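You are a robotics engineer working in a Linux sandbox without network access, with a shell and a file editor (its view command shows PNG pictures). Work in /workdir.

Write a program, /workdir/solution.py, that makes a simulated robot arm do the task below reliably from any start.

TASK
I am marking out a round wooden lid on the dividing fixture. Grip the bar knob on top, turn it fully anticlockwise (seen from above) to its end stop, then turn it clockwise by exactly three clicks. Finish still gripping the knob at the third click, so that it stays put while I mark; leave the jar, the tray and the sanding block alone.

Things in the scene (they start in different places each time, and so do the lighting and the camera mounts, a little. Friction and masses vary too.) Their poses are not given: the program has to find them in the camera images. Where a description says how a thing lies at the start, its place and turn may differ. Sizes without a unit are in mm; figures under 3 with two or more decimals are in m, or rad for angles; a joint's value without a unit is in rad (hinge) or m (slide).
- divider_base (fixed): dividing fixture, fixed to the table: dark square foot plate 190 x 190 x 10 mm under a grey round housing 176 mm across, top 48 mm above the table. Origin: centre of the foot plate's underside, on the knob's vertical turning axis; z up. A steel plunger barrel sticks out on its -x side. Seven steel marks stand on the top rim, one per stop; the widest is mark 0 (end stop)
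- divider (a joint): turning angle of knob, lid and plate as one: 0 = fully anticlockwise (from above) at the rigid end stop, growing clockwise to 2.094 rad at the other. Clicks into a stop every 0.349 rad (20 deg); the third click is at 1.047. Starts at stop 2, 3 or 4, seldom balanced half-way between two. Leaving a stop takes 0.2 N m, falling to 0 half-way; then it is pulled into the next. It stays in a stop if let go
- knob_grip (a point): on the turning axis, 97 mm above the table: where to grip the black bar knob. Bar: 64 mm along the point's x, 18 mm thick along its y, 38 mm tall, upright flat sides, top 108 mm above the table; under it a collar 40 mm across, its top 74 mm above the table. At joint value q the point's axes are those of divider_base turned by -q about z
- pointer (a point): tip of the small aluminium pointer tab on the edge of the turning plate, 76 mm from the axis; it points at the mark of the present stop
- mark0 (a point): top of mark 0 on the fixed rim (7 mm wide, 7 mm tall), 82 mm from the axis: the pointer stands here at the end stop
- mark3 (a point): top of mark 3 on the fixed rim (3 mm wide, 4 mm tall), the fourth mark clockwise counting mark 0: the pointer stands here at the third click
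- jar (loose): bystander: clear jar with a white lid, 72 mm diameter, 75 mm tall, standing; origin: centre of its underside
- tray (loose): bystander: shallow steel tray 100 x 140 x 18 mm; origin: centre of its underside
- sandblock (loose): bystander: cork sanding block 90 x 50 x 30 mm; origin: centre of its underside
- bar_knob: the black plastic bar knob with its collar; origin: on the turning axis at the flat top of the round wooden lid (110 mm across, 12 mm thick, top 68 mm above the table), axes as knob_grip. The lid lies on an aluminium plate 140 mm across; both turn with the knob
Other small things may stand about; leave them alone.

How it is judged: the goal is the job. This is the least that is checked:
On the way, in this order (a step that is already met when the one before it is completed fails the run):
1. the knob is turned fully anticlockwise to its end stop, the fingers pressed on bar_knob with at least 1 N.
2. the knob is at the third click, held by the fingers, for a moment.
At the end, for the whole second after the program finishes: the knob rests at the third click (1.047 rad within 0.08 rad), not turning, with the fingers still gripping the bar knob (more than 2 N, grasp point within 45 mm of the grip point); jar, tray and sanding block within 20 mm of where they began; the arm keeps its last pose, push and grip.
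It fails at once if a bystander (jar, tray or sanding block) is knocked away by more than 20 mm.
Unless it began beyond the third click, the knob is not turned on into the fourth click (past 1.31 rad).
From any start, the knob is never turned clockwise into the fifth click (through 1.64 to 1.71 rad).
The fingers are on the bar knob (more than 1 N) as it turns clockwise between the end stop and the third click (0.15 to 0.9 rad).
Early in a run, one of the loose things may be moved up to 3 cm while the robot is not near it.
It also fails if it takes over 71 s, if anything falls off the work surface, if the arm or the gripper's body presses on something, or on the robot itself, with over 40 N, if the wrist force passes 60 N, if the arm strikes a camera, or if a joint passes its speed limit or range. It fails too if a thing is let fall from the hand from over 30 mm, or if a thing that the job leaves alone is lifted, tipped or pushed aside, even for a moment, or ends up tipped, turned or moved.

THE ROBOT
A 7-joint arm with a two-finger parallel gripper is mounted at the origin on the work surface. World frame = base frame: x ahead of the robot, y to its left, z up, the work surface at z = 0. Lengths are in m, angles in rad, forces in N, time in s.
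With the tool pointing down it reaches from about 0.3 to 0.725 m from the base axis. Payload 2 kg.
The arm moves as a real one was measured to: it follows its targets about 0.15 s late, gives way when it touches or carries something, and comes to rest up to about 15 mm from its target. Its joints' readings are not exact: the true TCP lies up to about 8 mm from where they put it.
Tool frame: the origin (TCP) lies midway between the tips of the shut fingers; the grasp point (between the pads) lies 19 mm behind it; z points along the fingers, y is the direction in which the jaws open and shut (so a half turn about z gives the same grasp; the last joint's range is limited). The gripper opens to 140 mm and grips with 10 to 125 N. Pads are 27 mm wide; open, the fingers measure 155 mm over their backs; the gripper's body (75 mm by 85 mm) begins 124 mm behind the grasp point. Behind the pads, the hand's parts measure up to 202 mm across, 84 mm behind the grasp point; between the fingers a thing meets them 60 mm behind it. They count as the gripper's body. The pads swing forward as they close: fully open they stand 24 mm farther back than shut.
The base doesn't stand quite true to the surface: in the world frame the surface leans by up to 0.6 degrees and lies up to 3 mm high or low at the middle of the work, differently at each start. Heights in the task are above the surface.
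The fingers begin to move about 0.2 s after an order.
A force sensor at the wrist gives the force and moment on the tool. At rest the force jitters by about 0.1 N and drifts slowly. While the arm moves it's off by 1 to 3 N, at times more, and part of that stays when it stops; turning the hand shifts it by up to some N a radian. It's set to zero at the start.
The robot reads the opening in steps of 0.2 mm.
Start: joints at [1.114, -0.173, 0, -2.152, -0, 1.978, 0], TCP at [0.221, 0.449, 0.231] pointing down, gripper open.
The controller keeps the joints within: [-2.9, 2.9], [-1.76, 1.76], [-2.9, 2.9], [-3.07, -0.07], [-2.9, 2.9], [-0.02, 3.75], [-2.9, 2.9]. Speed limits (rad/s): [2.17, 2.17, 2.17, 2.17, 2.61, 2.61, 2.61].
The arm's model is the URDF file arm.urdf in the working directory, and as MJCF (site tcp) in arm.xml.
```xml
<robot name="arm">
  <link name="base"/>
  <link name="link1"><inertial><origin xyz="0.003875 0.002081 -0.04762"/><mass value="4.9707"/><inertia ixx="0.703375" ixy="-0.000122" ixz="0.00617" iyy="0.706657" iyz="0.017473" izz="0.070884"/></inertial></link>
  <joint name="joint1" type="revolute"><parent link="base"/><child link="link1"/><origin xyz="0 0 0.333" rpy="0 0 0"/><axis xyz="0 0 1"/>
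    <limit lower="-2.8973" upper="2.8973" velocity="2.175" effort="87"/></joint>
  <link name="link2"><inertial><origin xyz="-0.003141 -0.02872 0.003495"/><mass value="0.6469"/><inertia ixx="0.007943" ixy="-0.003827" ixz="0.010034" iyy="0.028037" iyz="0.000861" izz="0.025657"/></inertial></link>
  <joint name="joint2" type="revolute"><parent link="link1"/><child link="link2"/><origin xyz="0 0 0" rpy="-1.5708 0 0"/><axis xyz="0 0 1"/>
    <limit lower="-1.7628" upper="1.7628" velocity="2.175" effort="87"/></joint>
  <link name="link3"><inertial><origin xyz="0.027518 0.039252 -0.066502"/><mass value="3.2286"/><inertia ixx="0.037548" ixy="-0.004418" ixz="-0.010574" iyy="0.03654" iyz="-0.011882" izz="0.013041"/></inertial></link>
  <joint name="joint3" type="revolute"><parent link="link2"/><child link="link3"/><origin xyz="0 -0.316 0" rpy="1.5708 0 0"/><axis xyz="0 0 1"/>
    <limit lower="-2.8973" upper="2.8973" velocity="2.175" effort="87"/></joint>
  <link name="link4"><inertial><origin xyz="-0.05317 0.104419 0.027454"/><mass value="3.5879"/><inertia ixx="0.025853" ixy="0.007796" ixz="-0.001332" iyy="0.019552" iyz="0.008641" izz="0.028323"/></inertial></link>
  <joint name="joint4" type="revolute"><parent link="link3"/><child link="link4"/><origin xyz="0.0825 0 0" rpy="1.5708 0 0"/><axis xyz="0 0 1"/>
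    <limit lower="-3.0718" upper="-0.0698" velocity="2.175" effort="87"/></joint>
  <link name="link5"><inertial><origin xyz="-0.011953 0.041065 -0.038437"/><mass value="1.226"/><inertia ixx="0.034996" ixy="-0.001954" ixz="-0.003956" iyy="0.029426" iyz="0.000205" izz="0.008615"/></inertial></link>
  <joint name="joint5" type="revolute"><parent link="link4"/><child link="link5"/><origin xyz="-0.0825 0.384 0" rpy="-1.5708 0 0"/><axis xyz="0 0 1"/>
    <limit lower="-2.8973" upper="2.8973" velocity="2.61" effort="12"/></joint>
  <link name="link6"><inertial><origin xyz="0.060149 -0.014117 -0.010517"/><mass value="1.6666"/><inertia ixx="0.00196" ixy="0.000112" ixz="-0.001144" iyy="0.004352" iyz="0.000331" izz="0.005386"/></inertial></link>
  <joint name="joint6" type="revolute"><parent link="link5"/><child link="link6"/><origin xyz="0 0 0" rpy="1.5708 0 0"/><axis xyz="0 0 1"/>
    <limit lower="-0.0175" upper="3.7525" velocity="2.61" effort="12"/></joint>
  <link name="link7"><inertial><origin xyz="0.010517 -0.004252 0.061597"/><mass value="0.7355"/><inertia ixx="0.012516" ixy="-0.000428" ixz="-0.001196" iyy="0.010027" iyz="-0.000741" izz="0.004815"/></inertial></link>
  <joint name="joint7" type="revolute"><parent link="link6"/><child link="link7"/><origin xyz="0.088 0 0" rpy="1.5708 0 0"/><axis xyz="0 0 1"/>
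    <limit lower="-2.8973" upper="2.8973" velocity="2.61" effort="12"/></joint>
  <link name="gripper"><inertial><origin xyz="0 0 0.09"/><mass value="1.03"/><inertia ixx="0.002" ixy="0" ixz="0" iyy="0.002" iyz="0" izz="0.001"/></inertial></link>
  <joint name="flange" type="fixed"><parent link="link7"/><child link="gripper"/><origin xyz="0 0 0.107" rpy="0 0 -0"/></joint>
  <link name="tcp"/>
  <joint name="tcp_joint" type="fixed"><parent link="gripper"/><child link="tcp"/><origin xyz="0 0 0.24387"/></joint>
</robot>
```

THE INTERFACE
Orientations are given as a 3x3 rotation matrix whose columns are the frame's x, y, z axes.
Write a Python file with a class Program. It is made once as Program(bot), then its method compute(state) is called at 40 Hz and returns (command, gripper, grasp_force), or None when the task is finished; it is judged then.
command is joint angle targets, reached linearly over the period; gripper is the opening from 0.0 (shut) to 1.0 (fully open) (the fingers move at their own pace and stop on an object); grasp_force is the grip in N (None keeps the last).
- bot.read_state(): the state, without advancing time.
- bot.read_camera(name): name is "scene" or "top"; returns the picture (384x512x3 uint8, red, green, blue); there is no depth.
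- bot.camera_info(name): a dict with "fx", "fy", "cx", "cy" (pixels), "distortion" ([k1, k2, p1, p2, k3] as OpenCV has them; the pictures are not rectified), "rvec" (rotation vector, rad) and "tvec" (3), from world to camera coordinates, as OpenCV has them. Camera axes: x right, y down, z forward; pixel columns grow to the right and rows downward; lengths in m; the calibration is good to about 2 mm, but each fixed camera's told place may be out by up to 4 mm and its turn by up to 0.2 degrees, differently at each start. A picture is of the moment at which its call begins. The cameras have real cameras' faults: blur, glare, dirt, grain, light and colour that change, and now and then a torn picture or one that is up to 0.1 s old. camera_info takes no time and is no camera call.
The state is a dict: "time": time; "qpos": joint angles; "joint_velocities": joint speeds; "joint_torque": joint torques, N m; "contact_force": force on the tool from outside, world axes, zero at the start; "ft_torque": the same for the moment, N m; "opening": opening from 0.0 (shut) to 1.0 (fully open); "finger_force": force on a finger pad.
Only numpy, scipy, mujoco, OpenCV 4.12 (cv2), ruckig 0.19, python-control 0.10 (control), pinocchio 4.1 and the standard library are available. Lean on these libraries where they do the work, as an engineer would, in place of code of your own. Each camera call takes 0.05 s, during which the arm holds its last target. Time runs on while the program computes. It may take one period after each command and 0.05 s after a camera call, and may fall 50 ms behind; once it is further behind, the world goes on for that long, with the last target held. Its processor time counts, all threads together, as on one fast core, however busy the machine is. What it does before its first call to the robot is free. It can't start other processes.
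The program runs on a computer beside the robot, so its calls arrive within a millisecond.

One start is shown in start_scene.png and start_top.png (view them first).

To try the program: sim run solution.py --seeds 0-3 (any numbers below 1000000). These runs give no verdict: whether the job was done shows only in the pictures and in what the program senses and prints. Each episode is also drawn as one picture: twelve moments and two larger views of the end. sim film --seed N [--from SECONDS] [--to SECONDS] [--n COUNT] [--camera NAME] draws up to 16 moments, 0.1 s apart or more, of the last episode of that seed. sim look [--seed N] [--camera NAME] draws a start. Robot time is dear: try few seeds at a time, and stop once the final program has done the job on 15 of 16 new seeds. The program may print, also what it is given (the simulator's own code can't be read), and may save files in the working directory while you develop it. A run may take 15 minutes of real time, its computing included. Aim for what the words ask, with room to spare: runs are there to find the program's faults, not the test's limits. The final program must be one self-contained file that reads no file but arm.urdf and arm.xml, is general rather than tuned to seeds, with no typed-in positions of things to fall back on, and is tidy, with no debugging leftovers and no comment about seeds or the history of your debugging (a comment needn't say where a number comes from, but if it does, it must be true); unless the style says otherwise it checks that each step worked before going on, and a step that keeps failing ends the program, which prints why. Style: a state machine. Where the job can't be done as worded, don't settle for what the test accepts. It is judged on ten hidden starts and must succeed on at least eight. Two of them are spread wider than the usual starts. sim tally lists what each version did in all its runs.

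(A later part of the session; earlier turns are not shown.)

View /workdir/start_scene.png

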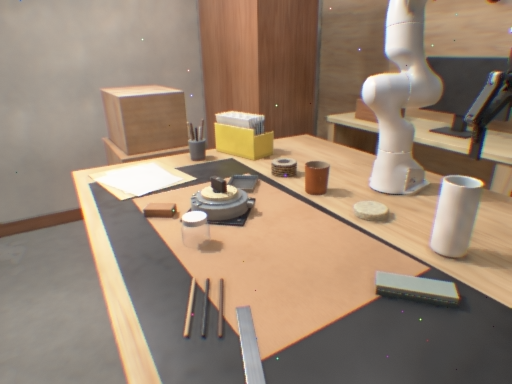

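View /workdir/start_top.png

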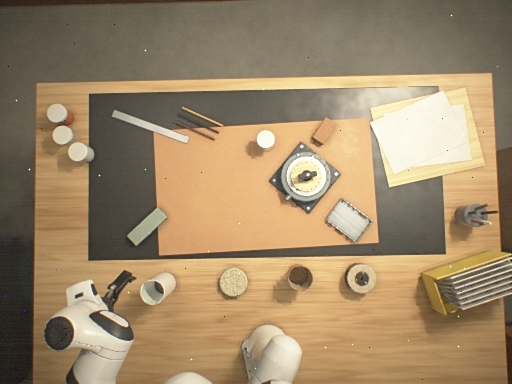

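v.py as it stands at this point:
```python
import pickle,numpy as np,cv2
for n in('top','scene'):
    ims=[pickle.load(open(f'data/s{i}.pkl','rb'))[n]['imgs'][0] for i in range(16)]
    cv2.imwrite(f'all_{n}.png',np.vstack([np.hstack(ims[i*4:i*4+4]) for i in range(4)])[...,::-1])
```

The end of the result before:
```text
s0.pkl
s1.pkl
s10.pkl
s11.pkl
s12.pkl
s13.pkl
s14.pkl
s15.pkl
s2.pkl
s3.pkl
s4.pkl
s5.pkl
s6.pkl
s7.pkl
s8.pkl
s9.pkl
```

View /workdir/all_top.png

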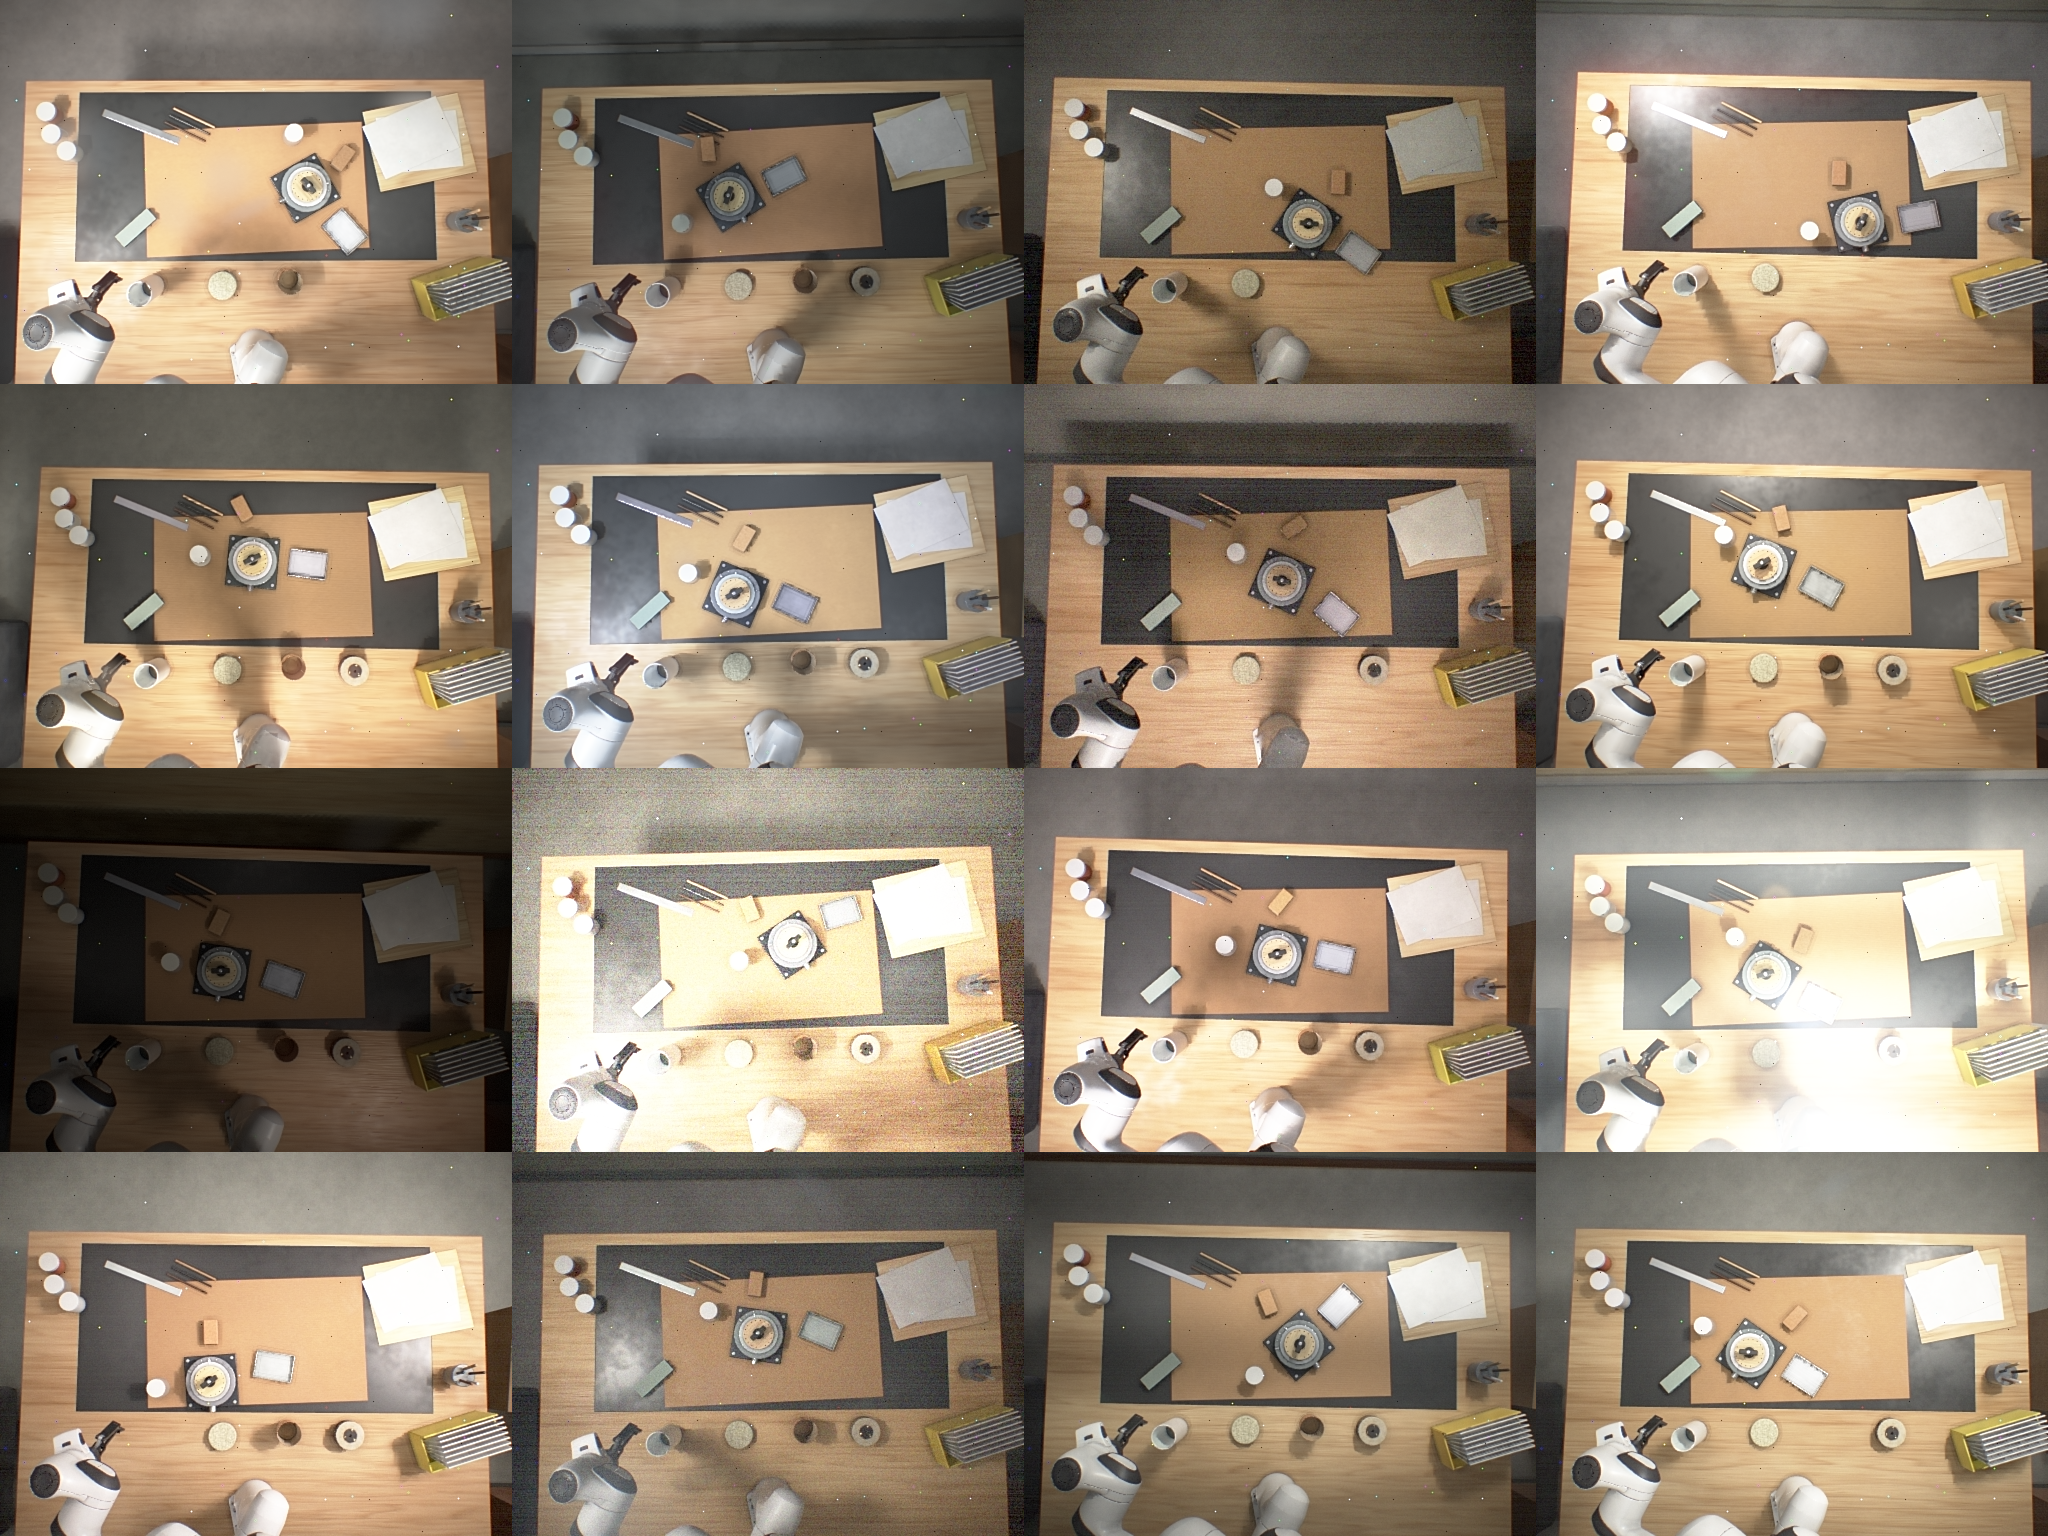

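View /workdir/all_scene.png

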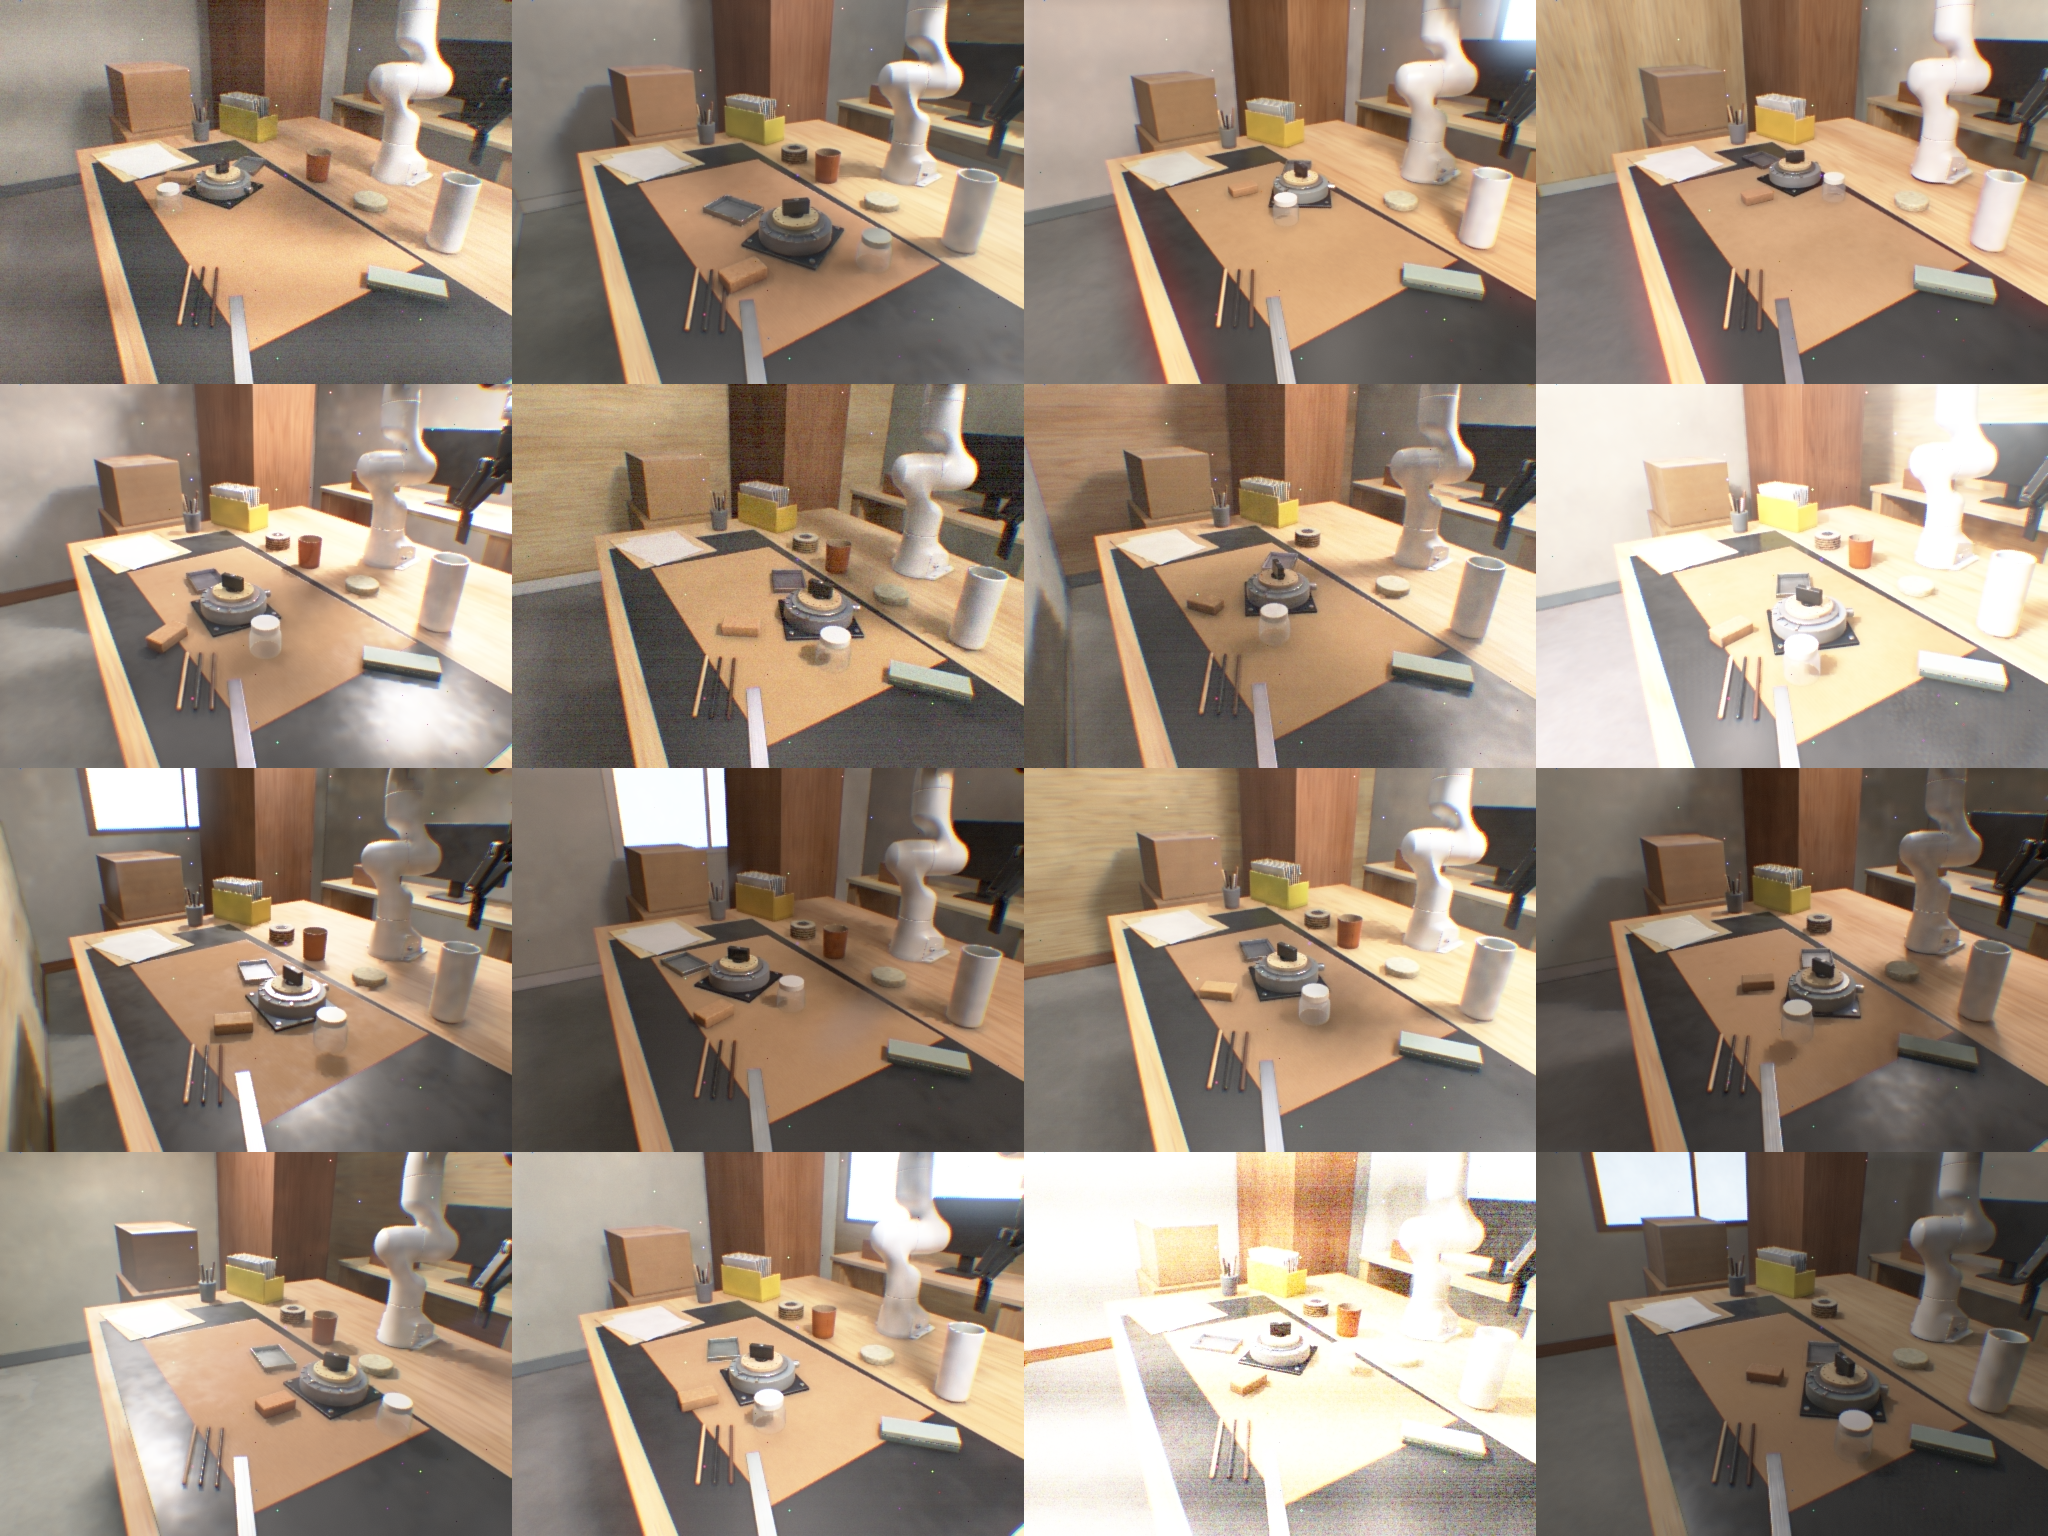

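```bash
cd /workdir; cat > v.py <<'E'
import pickle,numpy as np,cv2,time
def proj(I,P):
    K=np.array([[I['fx'],0,I['cx']],[0,I['fy'],I['cy']],[0,0,1]])
    return cv2.projectPoints(P.reshape(-1,3).astype(float),I['rvec'],I['tvec'],K,I['distortion'])[0].reshape(P.shape[:-1]+(2,))
def rect(I,im,xs,ys,z):
    X,Y=np.meshgrid(xs,ys,indexing='ij');uv=proj(I,np.dstack([X,Y,X*0+z])).astype('f4')
    return cv2.remap(im,uv,None,cv2.INTER_CUBIC)
out=[];o2=[]
for i in range(16):
    D=pickle.load(open(f'data/s{i}.pkl','rb'));d=D['top'];im=np.median(d['imgs'],0).astype('f4');I=d['info']
    xs=np.arange(.1,.9,.003);ys=np.arange(-.7,.7,.003)
    g=rect(I,im,xs,ys,.075).mean(2)
    r=np.hypot(*np.meshgrid(*[np.arange(-22,23)*.003]*2))
    t=np.interp(r,[.018,.022,.032,.036],[0,.75,.8,1]).astype('f4')
    s=cv2.matchTemplate(g,t,cv2.TM_CCOEFF_NORMED,mask=(r<.067).astype('f4'));s=np.nan_to_num(s,posinf=0)
    a,b=np.unravel_index(s.argmax(),s.shape);m=s.max();x,y=xs[a+22],ys[b+22]
    s[max(0,a-10):a+10,max(0,b-10):b+10]=0;a,b=np.unravel_index(s.argmax(),s.shape)
    print(i,round(x,3),round(y,3),m,s.max(),xs[a+22].round(2),ys[b+22].round(2),[int(k.mean()) for k in d['imgs']])
    e=np.arange(.14,-.14,-.0007)[:400]
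    out.append(np.clip(rect(I,im,x+e,y+e,.075),0,255).astype('u1'))
    u=proj(D['scene']['info'],np.array([x,y,.06]));o2.append(cv2.resize(cv2.getRectSubPix(np.median(D['scene']['imgs'],0).astype('u1'),(100,100),tuple(u)),(400,400),interpolation=cv2.INTER_CUBIC))
for n in ('top','scene'):
    I=D[n]['info'];print(-cv2.Rodrigues(I['rvec'])[0].T@I['tvec'])
for n,o in(('c',out),('c2',o2)):cv2.imwrite(n+'.png',np.vstack([np.hstack(o[i*4:i*4+4]) for i in range(4)])[...,::-1])
E
python3 v.py
```

View /workdir/c.png

View /workdir/c2.png

```text
0 0.577 -0.178 0.7241978 0.6345347 0.22 0.38 [147, 147, 147, 147, 147]
1 0.541 0.149 0.6306711 0.63063973 0.23 -0.32 [90, 90, 90, 90, 90]
2 0.448 -0.1 0.6285828 0.6117482 0.22 0.38 [92, 92, 92, 92, 93]
3 0.436 -0.217 0.6197663 0.58118546 0.26 0.49 [145, 146, 145, 146, 145]
4 0.619 0.038 0.72346044 0.6448968 0.26 0.5 [127, 126, 129, 127, 129]
5 0.487 0.119 0.6934524 0.638545 0.24 -0.11 [136, 136, 136, 136, 136]
6 0.547 -0.007 0.6914009 0.5901393 0.25 0.5 [113, 113, 111, 113, 111]
7 0.592 0.128 0.7166957 0.597398 0.25 -0.12 [147, 146, 146, 147, 146]
8 0.511 0.116 0.69196147 0.61728305 0.25 0.49 [36, 35, 36, 36, 35]
9 0.622 -0.082 0.7538592 0.6719191 0.23 0.38 [188, 188, 188, 188, 188]
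10 0.553 0.011 0.72867924 0.60710806 0.25 0.5 [144, 144, 144, 144, 144]
11 0.208 0.374 0.74053276 0.7203883 0.51 0.12 [194, 201, 190, 197, 193]
12 0.421 0.167 0.7073524 0.60530514 0.25 0.5 [152, 152, 152, 152, 152]
13 0.595 0.047 0.6980598 0.6051007 0.25 -0.11 [110, 110, 110, 110, 110]
14 0.532 -0.064 0.6285376 0.6165076 0.25 -0.12 [108, 110, 112, 107, 115]
15 0.508 0.176 0.73174876 0.5791746 0.25 0.5 [145, 145, 145, 145, 145]
[0.43448836 0.00704592 1.56391006]
[0.96043295 0.73689866 0.47531767]
```

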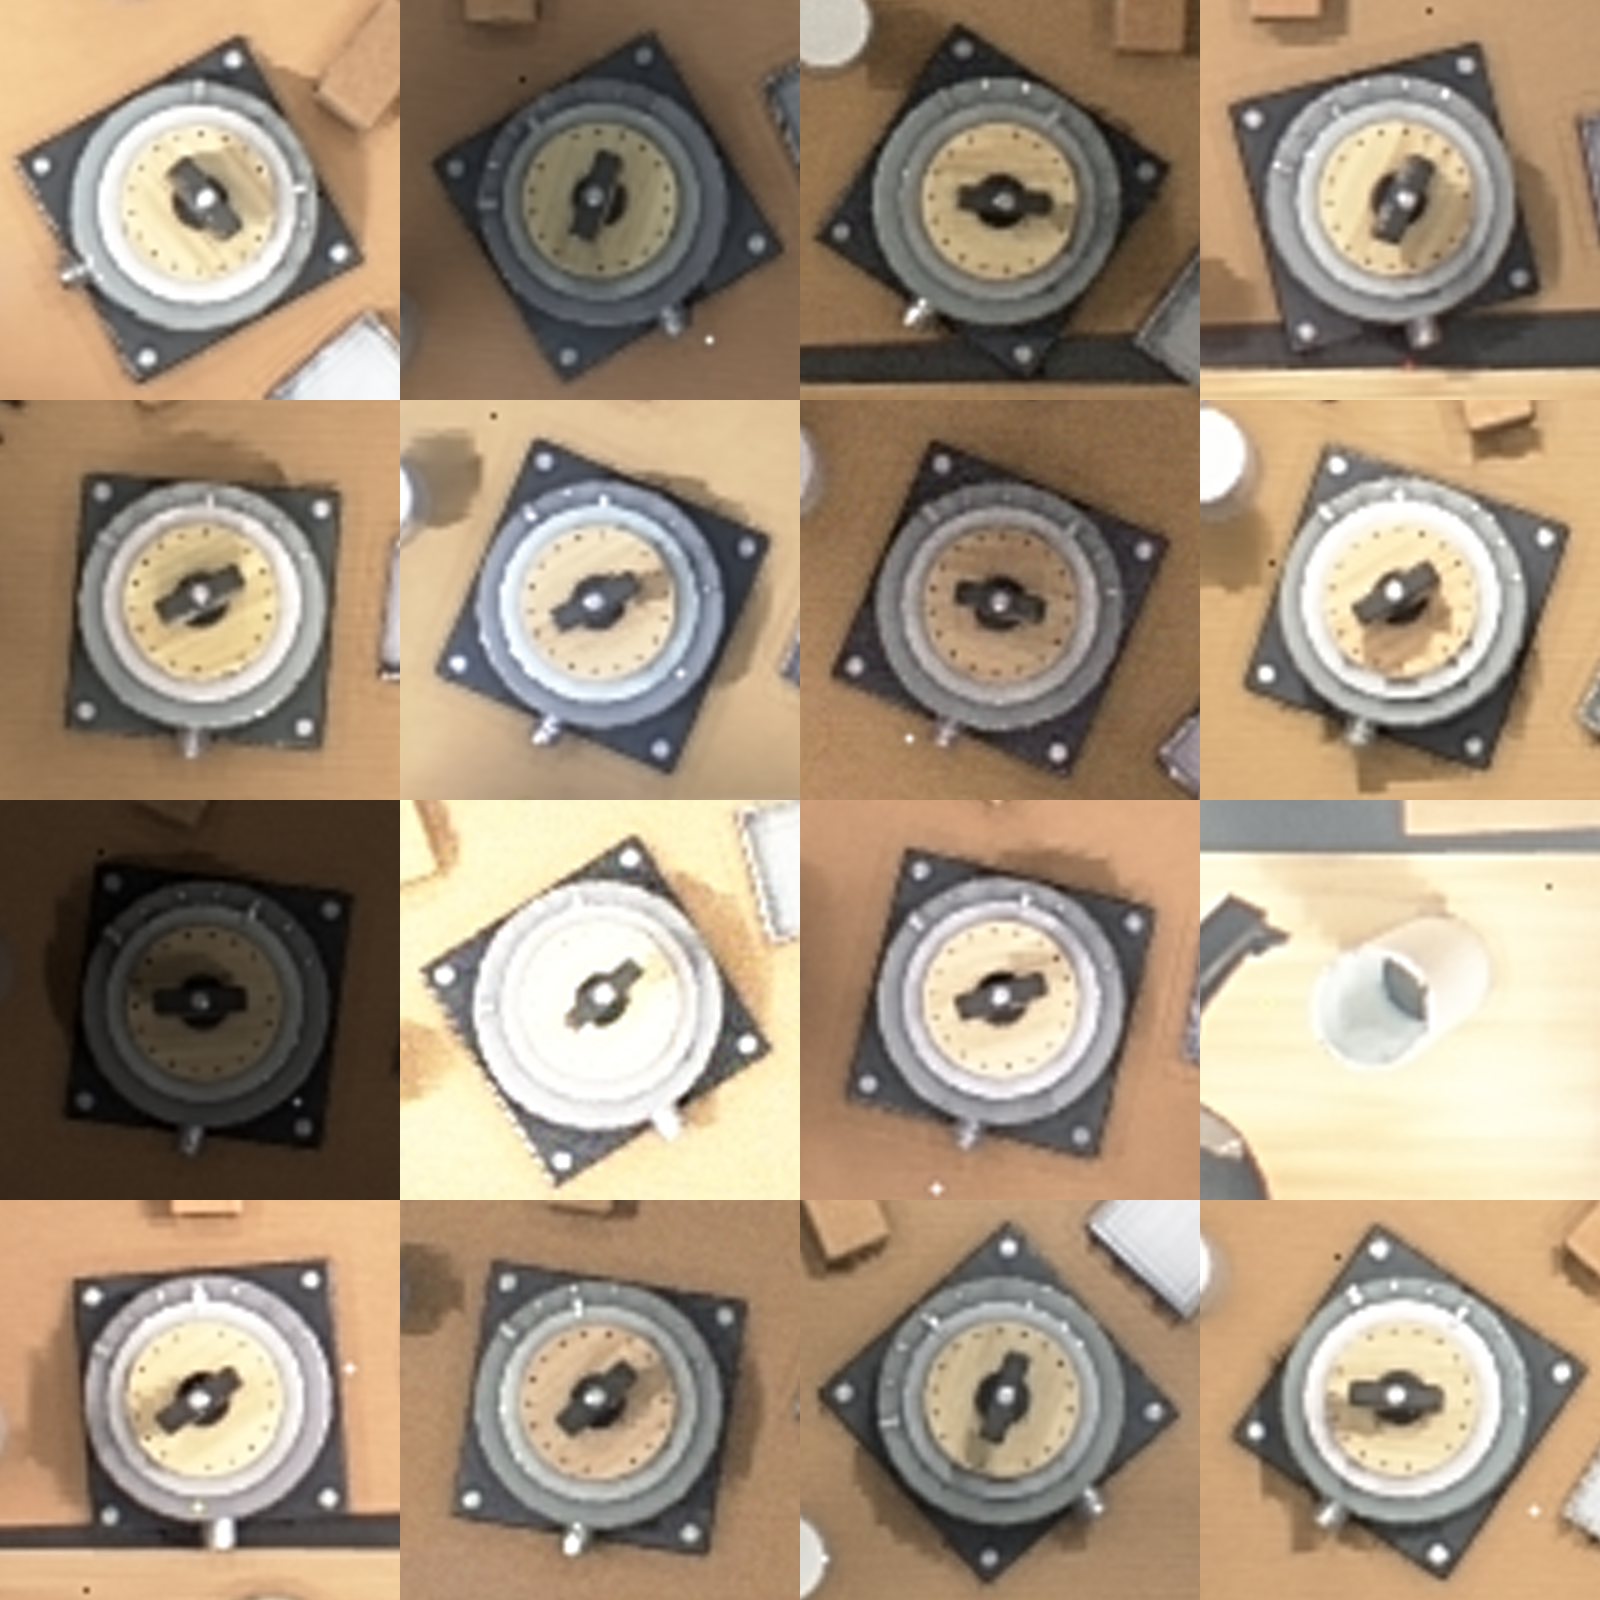

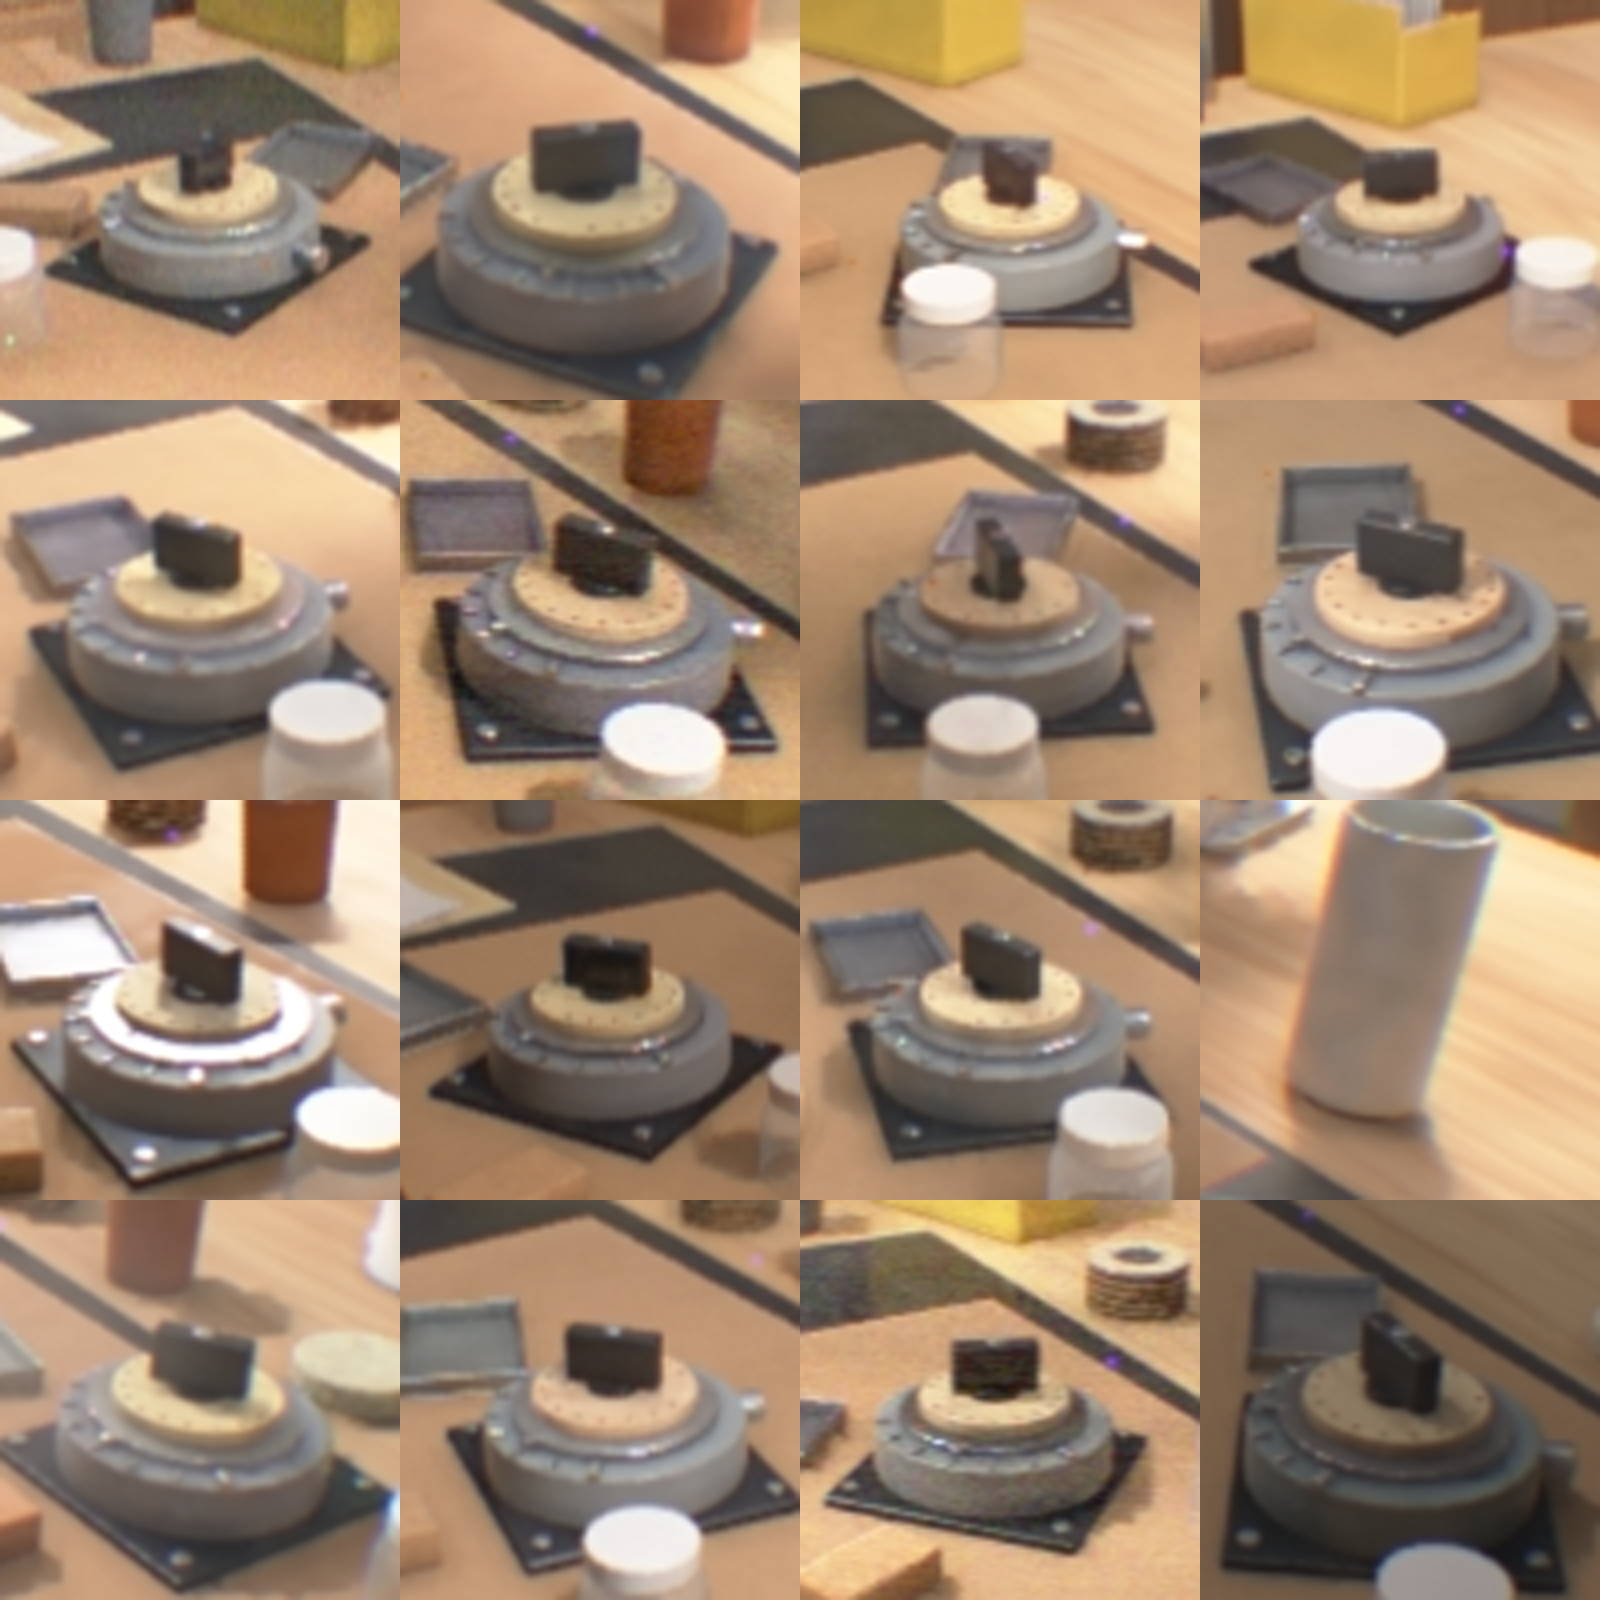

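```bash
cd /workdir; cat > vis.py <<'E'
"""Turn the dividing fixture's knob to its end stop, then three clicks clockwise, and hold it."""
from collections import deque, namedtuple

import cv2
import mujoco
import numpy as np
import ruckig
from scipy.optimize import minimize
from scipy.spatial.transform import Rotation

cv2.setNumThreads(1)

# The fixture (m, rad, N m).
RINGS = ((0.055, 0.068), (0.088, 0.048))  # (radius, height) of the lid's and the housing's rims
FOOT_HALF, FOOT_TOP = 0.095, 0.010
BAR_LENGTH, BAR_THICKNESS, BAR_BOTTOM, BAR_TOP = 0.064, 0.018, 0.070, 0.108
CLICK = np.radians(20)
CLICKS_WANTED = 3
DETENT_TORQUE = 0.2

# ---------------------------------------------------------------- vision

# xy: turning axis; bar: the bar's heading; turned: its angle from the end stop; score: fit quality.
Fixture = namedtuple("Fixture", "xy bar turned score")


def rectangle(xy, heading, half_x, half_y, z):
    c, s = np.cos(heading), np.sin(heading)
    corners = np.array([[1, 1], [-1, 1], [-1, -1], [1, -1]]) * [half_x, half_y]
    return np.c_[xy + corners @ [[c, s], [-s, c]], np.full(4, z)]


def circle(xy, radius, z):
    a = np.linspace(0, 2 * np.pi, 48, endpoint=False)
    return np.c_[xy + radius * np.c_[np.cos(a), np.sin(a)], np.full(len(a), z)]


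def edge_field(image):
    """Per pixel (cos 2a, sin 2a) of the colour gradient's direction a, weighted 0..1 by contrast."""
    gx, gy = (cv2.Scharr(image, cv2.CV_32F, *d, scale=1 / 32) for d in ((1, 0), (0, 1)))
    xx, yy, xy = (gx * gx).sum(2), (gy * gy).sum(2), (gx * gy).sum(2)
    size = np.sqrt(xx + yy) + 1e-6
    return np.dstack([xx - yy, 2 * xy]) / (size * (size + 0.06))[..., None]


def outline_samples(polygon, per_side):
    """Points along a convex polygon, their outward normals and their weights by length."""
    sides = np.roll(polygon, -1, 0) - polygon
    length = np.linalg.norm(sides, axis=1) + 1e-9
    normals = sides[:, ::-1] * [1, -1] / length[:, None]
    normals *= np.sign(((polygon - polygon.mean(0)) * normals).sum(1))[:, None]
    along = (np.arange(per_side) + 0.5) / per_side
    points = (polygon[:, None] + along[:, None] * sides[:, None]).reshape(-1, 2)
    weights = np.repeat(length, per_side)
    return points, np.repeat(normals, per_side, 0), weights / weights.sum()


def sample(image, pixels):
    return cv2.remap(image, pixels[None].astype(np.float32), None, cv2.INTER_LINEAR)[0]


def maximise(score, start, steps):
    steps = np.asarray(steps)
    simplex = np.vstack([np.zeros(len(steps)), np.eye(len(steps))])
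    best = minimize(lambda u: -score(start + u * steps), simplex[0], method="Nelder-Mead",
                    options=dict(initial_simplex=simplex, xatol=0.03, fatol=1e-3, maxfev=300))
    return start + best.x * steps


class View:
    """One camera's picture (the median of several), and how well the fixture's outlines fit it."""

    def __init__(self, info, pictures):
        self.info = info
        self.matrix = np.array([[info["fx"], 0, info["cx"]], [0, info["fy"], info["cy"]], [0, 0, 1]])
        image = cv2.GaussianBlur(np.median(pictures, axis=0).astype(np.float32), (0, 0), 0.6)
        self.image = np.log(image + 0.3 * float(image.mean()) + 1)
        self.grey = self.image.mean(2)
        self.edges = edge_field(self.image)

    def project(self, points):
        rvec, tvec, distortion = (np.asarray(self.info[k], float) for k in ("rvec", "tvec", "distortion"))
        return cv2.projectPoints(points, rvec, tvec, self.matrix, distortion)[0][:, 0]

    def ring_map(self, grid, step):
        """Fit of the two round rims for the axis at every node of a grid on the table."""
        total = 0
        for radius, z in RINGS:
            nodes = np.c_[grid.reshape(-1, 2), np.full(grid[..., 0].size, z)]
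            pixels = self.project(nodes).reshape(grid.shape).astype(np.float32)
            edges = edge_field(cv2.remap(self.image, pixels, None, cv2.INTER_LINEAR,
                                         borderMode=cv2.BORDER_REPLICATE))
            n = int(radius / step) + 3
            v, u = np.mgrid[-n:n + 1, -n:n + 1]
            ring = np.exp(-(np.hypot(u, v) - radius / step) ** 2)
            angle = 2 * np.arctan2(v, u)
            for k, wave in enumerate((np.cos(angle), np.sin(angle))):
                total = total + cv2.filter2D(edges[..., k], -1, ring * wave / ring.sum())
        return total / len(RINGS)

    def edge_fit(self, outline, per_side):
        points, normals, weights = outline_samples(self.project(outline), per_side)
        nx, ny = normals.T
        return weights @ (sample(self.edges, points) * np.c_[nx * nx - ny * ny, 2 * nx * ny]).sum(1)

    def ring_fit(self, xy):
        return np.mean([self.edge_fit(circle(xy, radius, z), 1) for radius, z in RINGS])

    def foot_fit(self, xy, heading):
        return self.edge_fit(rectangle(xy, heading, FOOT_HALF, FOOT_HALF, FOOT_TOP), 24)

    def bar_fit(self, xy, heading):
        """How much darker it is just inside the bar's silhouette than just outside."""
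        box = np.vstack([rectangle(xy, heading, BAR_LENGTH / 2, BAR_THICKNESS / 2, z)
                         for z in (BAR_BOTTOM, BAR_TOP)])
        hull = cv2.convexHull(self.project(box).astype(np.float32))[:, 0]
        points, normals, weights = outline_samples(hull, 10)
        contrast = sample(self.grey, points + normals) - sample(self.grey, points - normals)
        return weights @ (contrast / (abs(contrast) + 0.15))


def fit_fixture(top, scene, guess):
    """Fit the outlines near a guess. The views share the angles, but each has its own position,
    as their calibrations disagree by some millimetres."""
    places = [(view, maximise(view.ring_fit, guess, [0.005, 0.005])) for view in (top, scene)]

    def best_heading(fit, period):
        headings = np.arange(0, period, np.radians(1))
        scores = [np.average([fit(view, xy, h) for view, xy in places], weights=[2, 1]) for h in headings]
        return headings[np.argmax(scores)], max(scores)

    bar, bar_score = best_heading(View.bar_fit, np.pi)
    foot, foot_score = best_heading(View.foot_fit, np.pi / 2)
    ring_score = np.mean([view.ring_fit(xy) for view, xy in places])
    # The square foot gives the angle up to quarter turns; the knob starts within one click of stop 3.
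    turned = 3 * CLICK + wrap(foot - bar - 3 * CLICK, np.pi / 2)
    return Fixture(places[0][1], bar, turned, np.mean([ring_score, bar_score, foot_score]))


def find_fixture(top, scene):
    """Search everywhere within reach ahead of the robot and return the best fit."""
    step = 0.004
    grid = np.dstack(np.meshgrid(np.arange(0.05, 0.9, step), np.arange(-0.75, 0.65, step)))
    scores = top.ring_map(grid, step) + cv2.dilate(scene.ring_map(grid, step), np.ones((7, 7)))
    reach = np.linalg.norm(grid, axis=2)
    scores[(reach < 0.27) | (reach > 0.76)] = -1
    fits = []
    for _ in range(4):
        guess = grid[np.unravel_index(scores.argmax(), scores.shape)]
        scores[np.linalg.norm(grid - guess, axis=2) < 0.04] = -1
        fits.append(fit_fixture(top, scene, guess))
    DBG(fits)
    return max(fits, key=lambda fit: fit.score)


def wrap(angle, period=2 * np.pi):
    return (angle + period / 2) % period - period / 2
E
cat > tv.py <<'E'
import pickle,time,numpy as np,cv2,vis
vis.DBG=lambda f:print([round(float(k.score),2) for k in f],end=' ')
out=[]
for i in range(16):
    D=pickle.load(open(f'data/s{i}.pkl','rb'));t=time.process_time()
    V=[vis.View(D[n]['info'],D[n]['imgs']) for n in('top','scene')]
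    f=vis.find_fixture(*V)
    sx=vis.maximise(V[1].ring_fit,f.xy,[.005,.005])
    print(i,f.xy.round(4),np.degrees([f.bar,f.turned]).round(1),((sx-f.xy)*1e3).round(1),np.round([V[0].ring_fit(f.xy),V[1].ring_fit(sx),V[0].bar_fit(f.xy,f.bar),V[1].bar_fit(sx,f.bar)],2),round(time.process_time()-t,2))
    for v,n,xy in zip(V,('top','scene'),(f.xy,sx)):
        c=v.project(np.array([[*xy,.06]]))[0];im=cv2.resize(cv2.getRectSubPix(D[n]['imgs'][0],(80,80),tuple(c)),(240,240),interpolation=cv2.INTER_CUBIC)
        for P in [vis.circle(xy,*r) for r in vis.RINGS]+[vis.rectangle(xy,f.bar,.032,.009,.108)]:
            cv2.polylines(im,[np.round((v.project(P)-c)*3+119.5).astype(int)],True,(255,0,0))
        out.append(im)
cv2.imwrite('c.png',np.vstack([np.hstack(out[i*8:i*8+8]) for i in range(4)])[...,::-1])
# vase top
D=pickle.load(open('data/s0.pkl','rb'));V=[vis.View(D[n]['info'],D[n]['imgs']) for n in('top','scene')]
from scipy.optimize import least_squares
print(least_squares(lambda p:np.r_[V[0].project(p[None])[0]-[140,294],V[1].project(p[None])[0]-[462,178]],[.2,.3,.2]).x)
E
python3 tv.py
```

View /workdir/c.png

```text
[0.49, 0.23, 0.25, 0.16] 0 [ 0.576 -0.177] [41. 77.] [-9.9 -5.2] [0.61 0.38 0.35 0.48] 0.49
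[0.53, 0.23, 0.18, 0.2] 1 [0.5417 0.1497] [159.  52.] [ 9.1 -3.5] [0.69 0.41 0.39 0.65] 0.48
[0.52, 0.23, 0.25, 0.22] 2 [ 0.448  -0.0993] [82. 64.] [ 3.7 16.9] [0.79 0.39 0.38 0.64] 0.49
[0.47, 0.28, 0.24, 0.15] 3 [ 0.4378 -0.2158] [161.  33.] [12.8 16.4] [0.63 0.32 0.32 0.55] 0.49
[0.48, 0.19, 0.23, 0.29] 4 [0.6184 0.0369] [110.  66.] [ -5.1 -11.8] [0.65 0.4  0.27 0.66] 0.47
[0.49, 0.23, 0.29, 0.2] 5 [0.4853 0.1219] [120.  37.] [ 0.2 -5. ] [0.61 0.37 0.38 0.35] 0.48
[0.5, 0.25, 0.16, 0.17] 6 [ 0.5464 -0.0073] [77. 80.] [-0.4 -0.8] [0.62 0.47 0.37 0.47] 0.49
[0.43, 0.24, 0.24, 0.19] 7 [0.5955 0.1295] [130.  31.] [-8.6 -0.9] [0.64 0.43 0.38 0.48] 0.49
[0.5, 0.3, 0.41, 0.35] 8 [0.5101 0.1152] [90. 83.] [4.5 2.2] [0.69 0.43 0.36 0.32] 0.46
[0.49, 0.18, 0.19, 0.29] 9 [ 0.6216 -0.0823] [130.  82.] [-2.4 12.4] [0.49 0.42 0.31 0.68] 0.47
[0.52, 0.18, 0.22, 0.18] 10 [0.5542 0.0109] [105.  61.] [-0.8  1.7] [0.66 0.46 0.37 0.62] 0.47
[0.4, 0.22, 0.16, 0.15] 11 [0.5027 0.1134] [104.  44.] [9.8 7. ] [0.44 0.42 0.15 0.53] 0.46
[0.45, 0.22, 0.21, 0.21] 12 [0.4233 0.1642] [127.  58.] [0.8 1.6] [0.61 0.38 0.35 0.48] 0.47
[0.52, 0.22, 0.19, 0.25] 13 [0.5945 0.0497] [131.  40.] [-9.6  0.4] [0.63 0.37 0.39 0.67] 0.48
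[0.54, 0.23, 0.17, 0.2] 14 [ 0.5343 -0.0655] [161.  60.] [4.9 8. ] [0.69 0.37 0.37 0.72] 0.46
[0.5, 0.21, 0.21, 0.34] 15 [0.5095 0.1748] [83. 63.] [6.3 5.3] [0.62 0.53 0.31 0.62] 0.47
[0.22610651 0.36761659 0.19449108]
```

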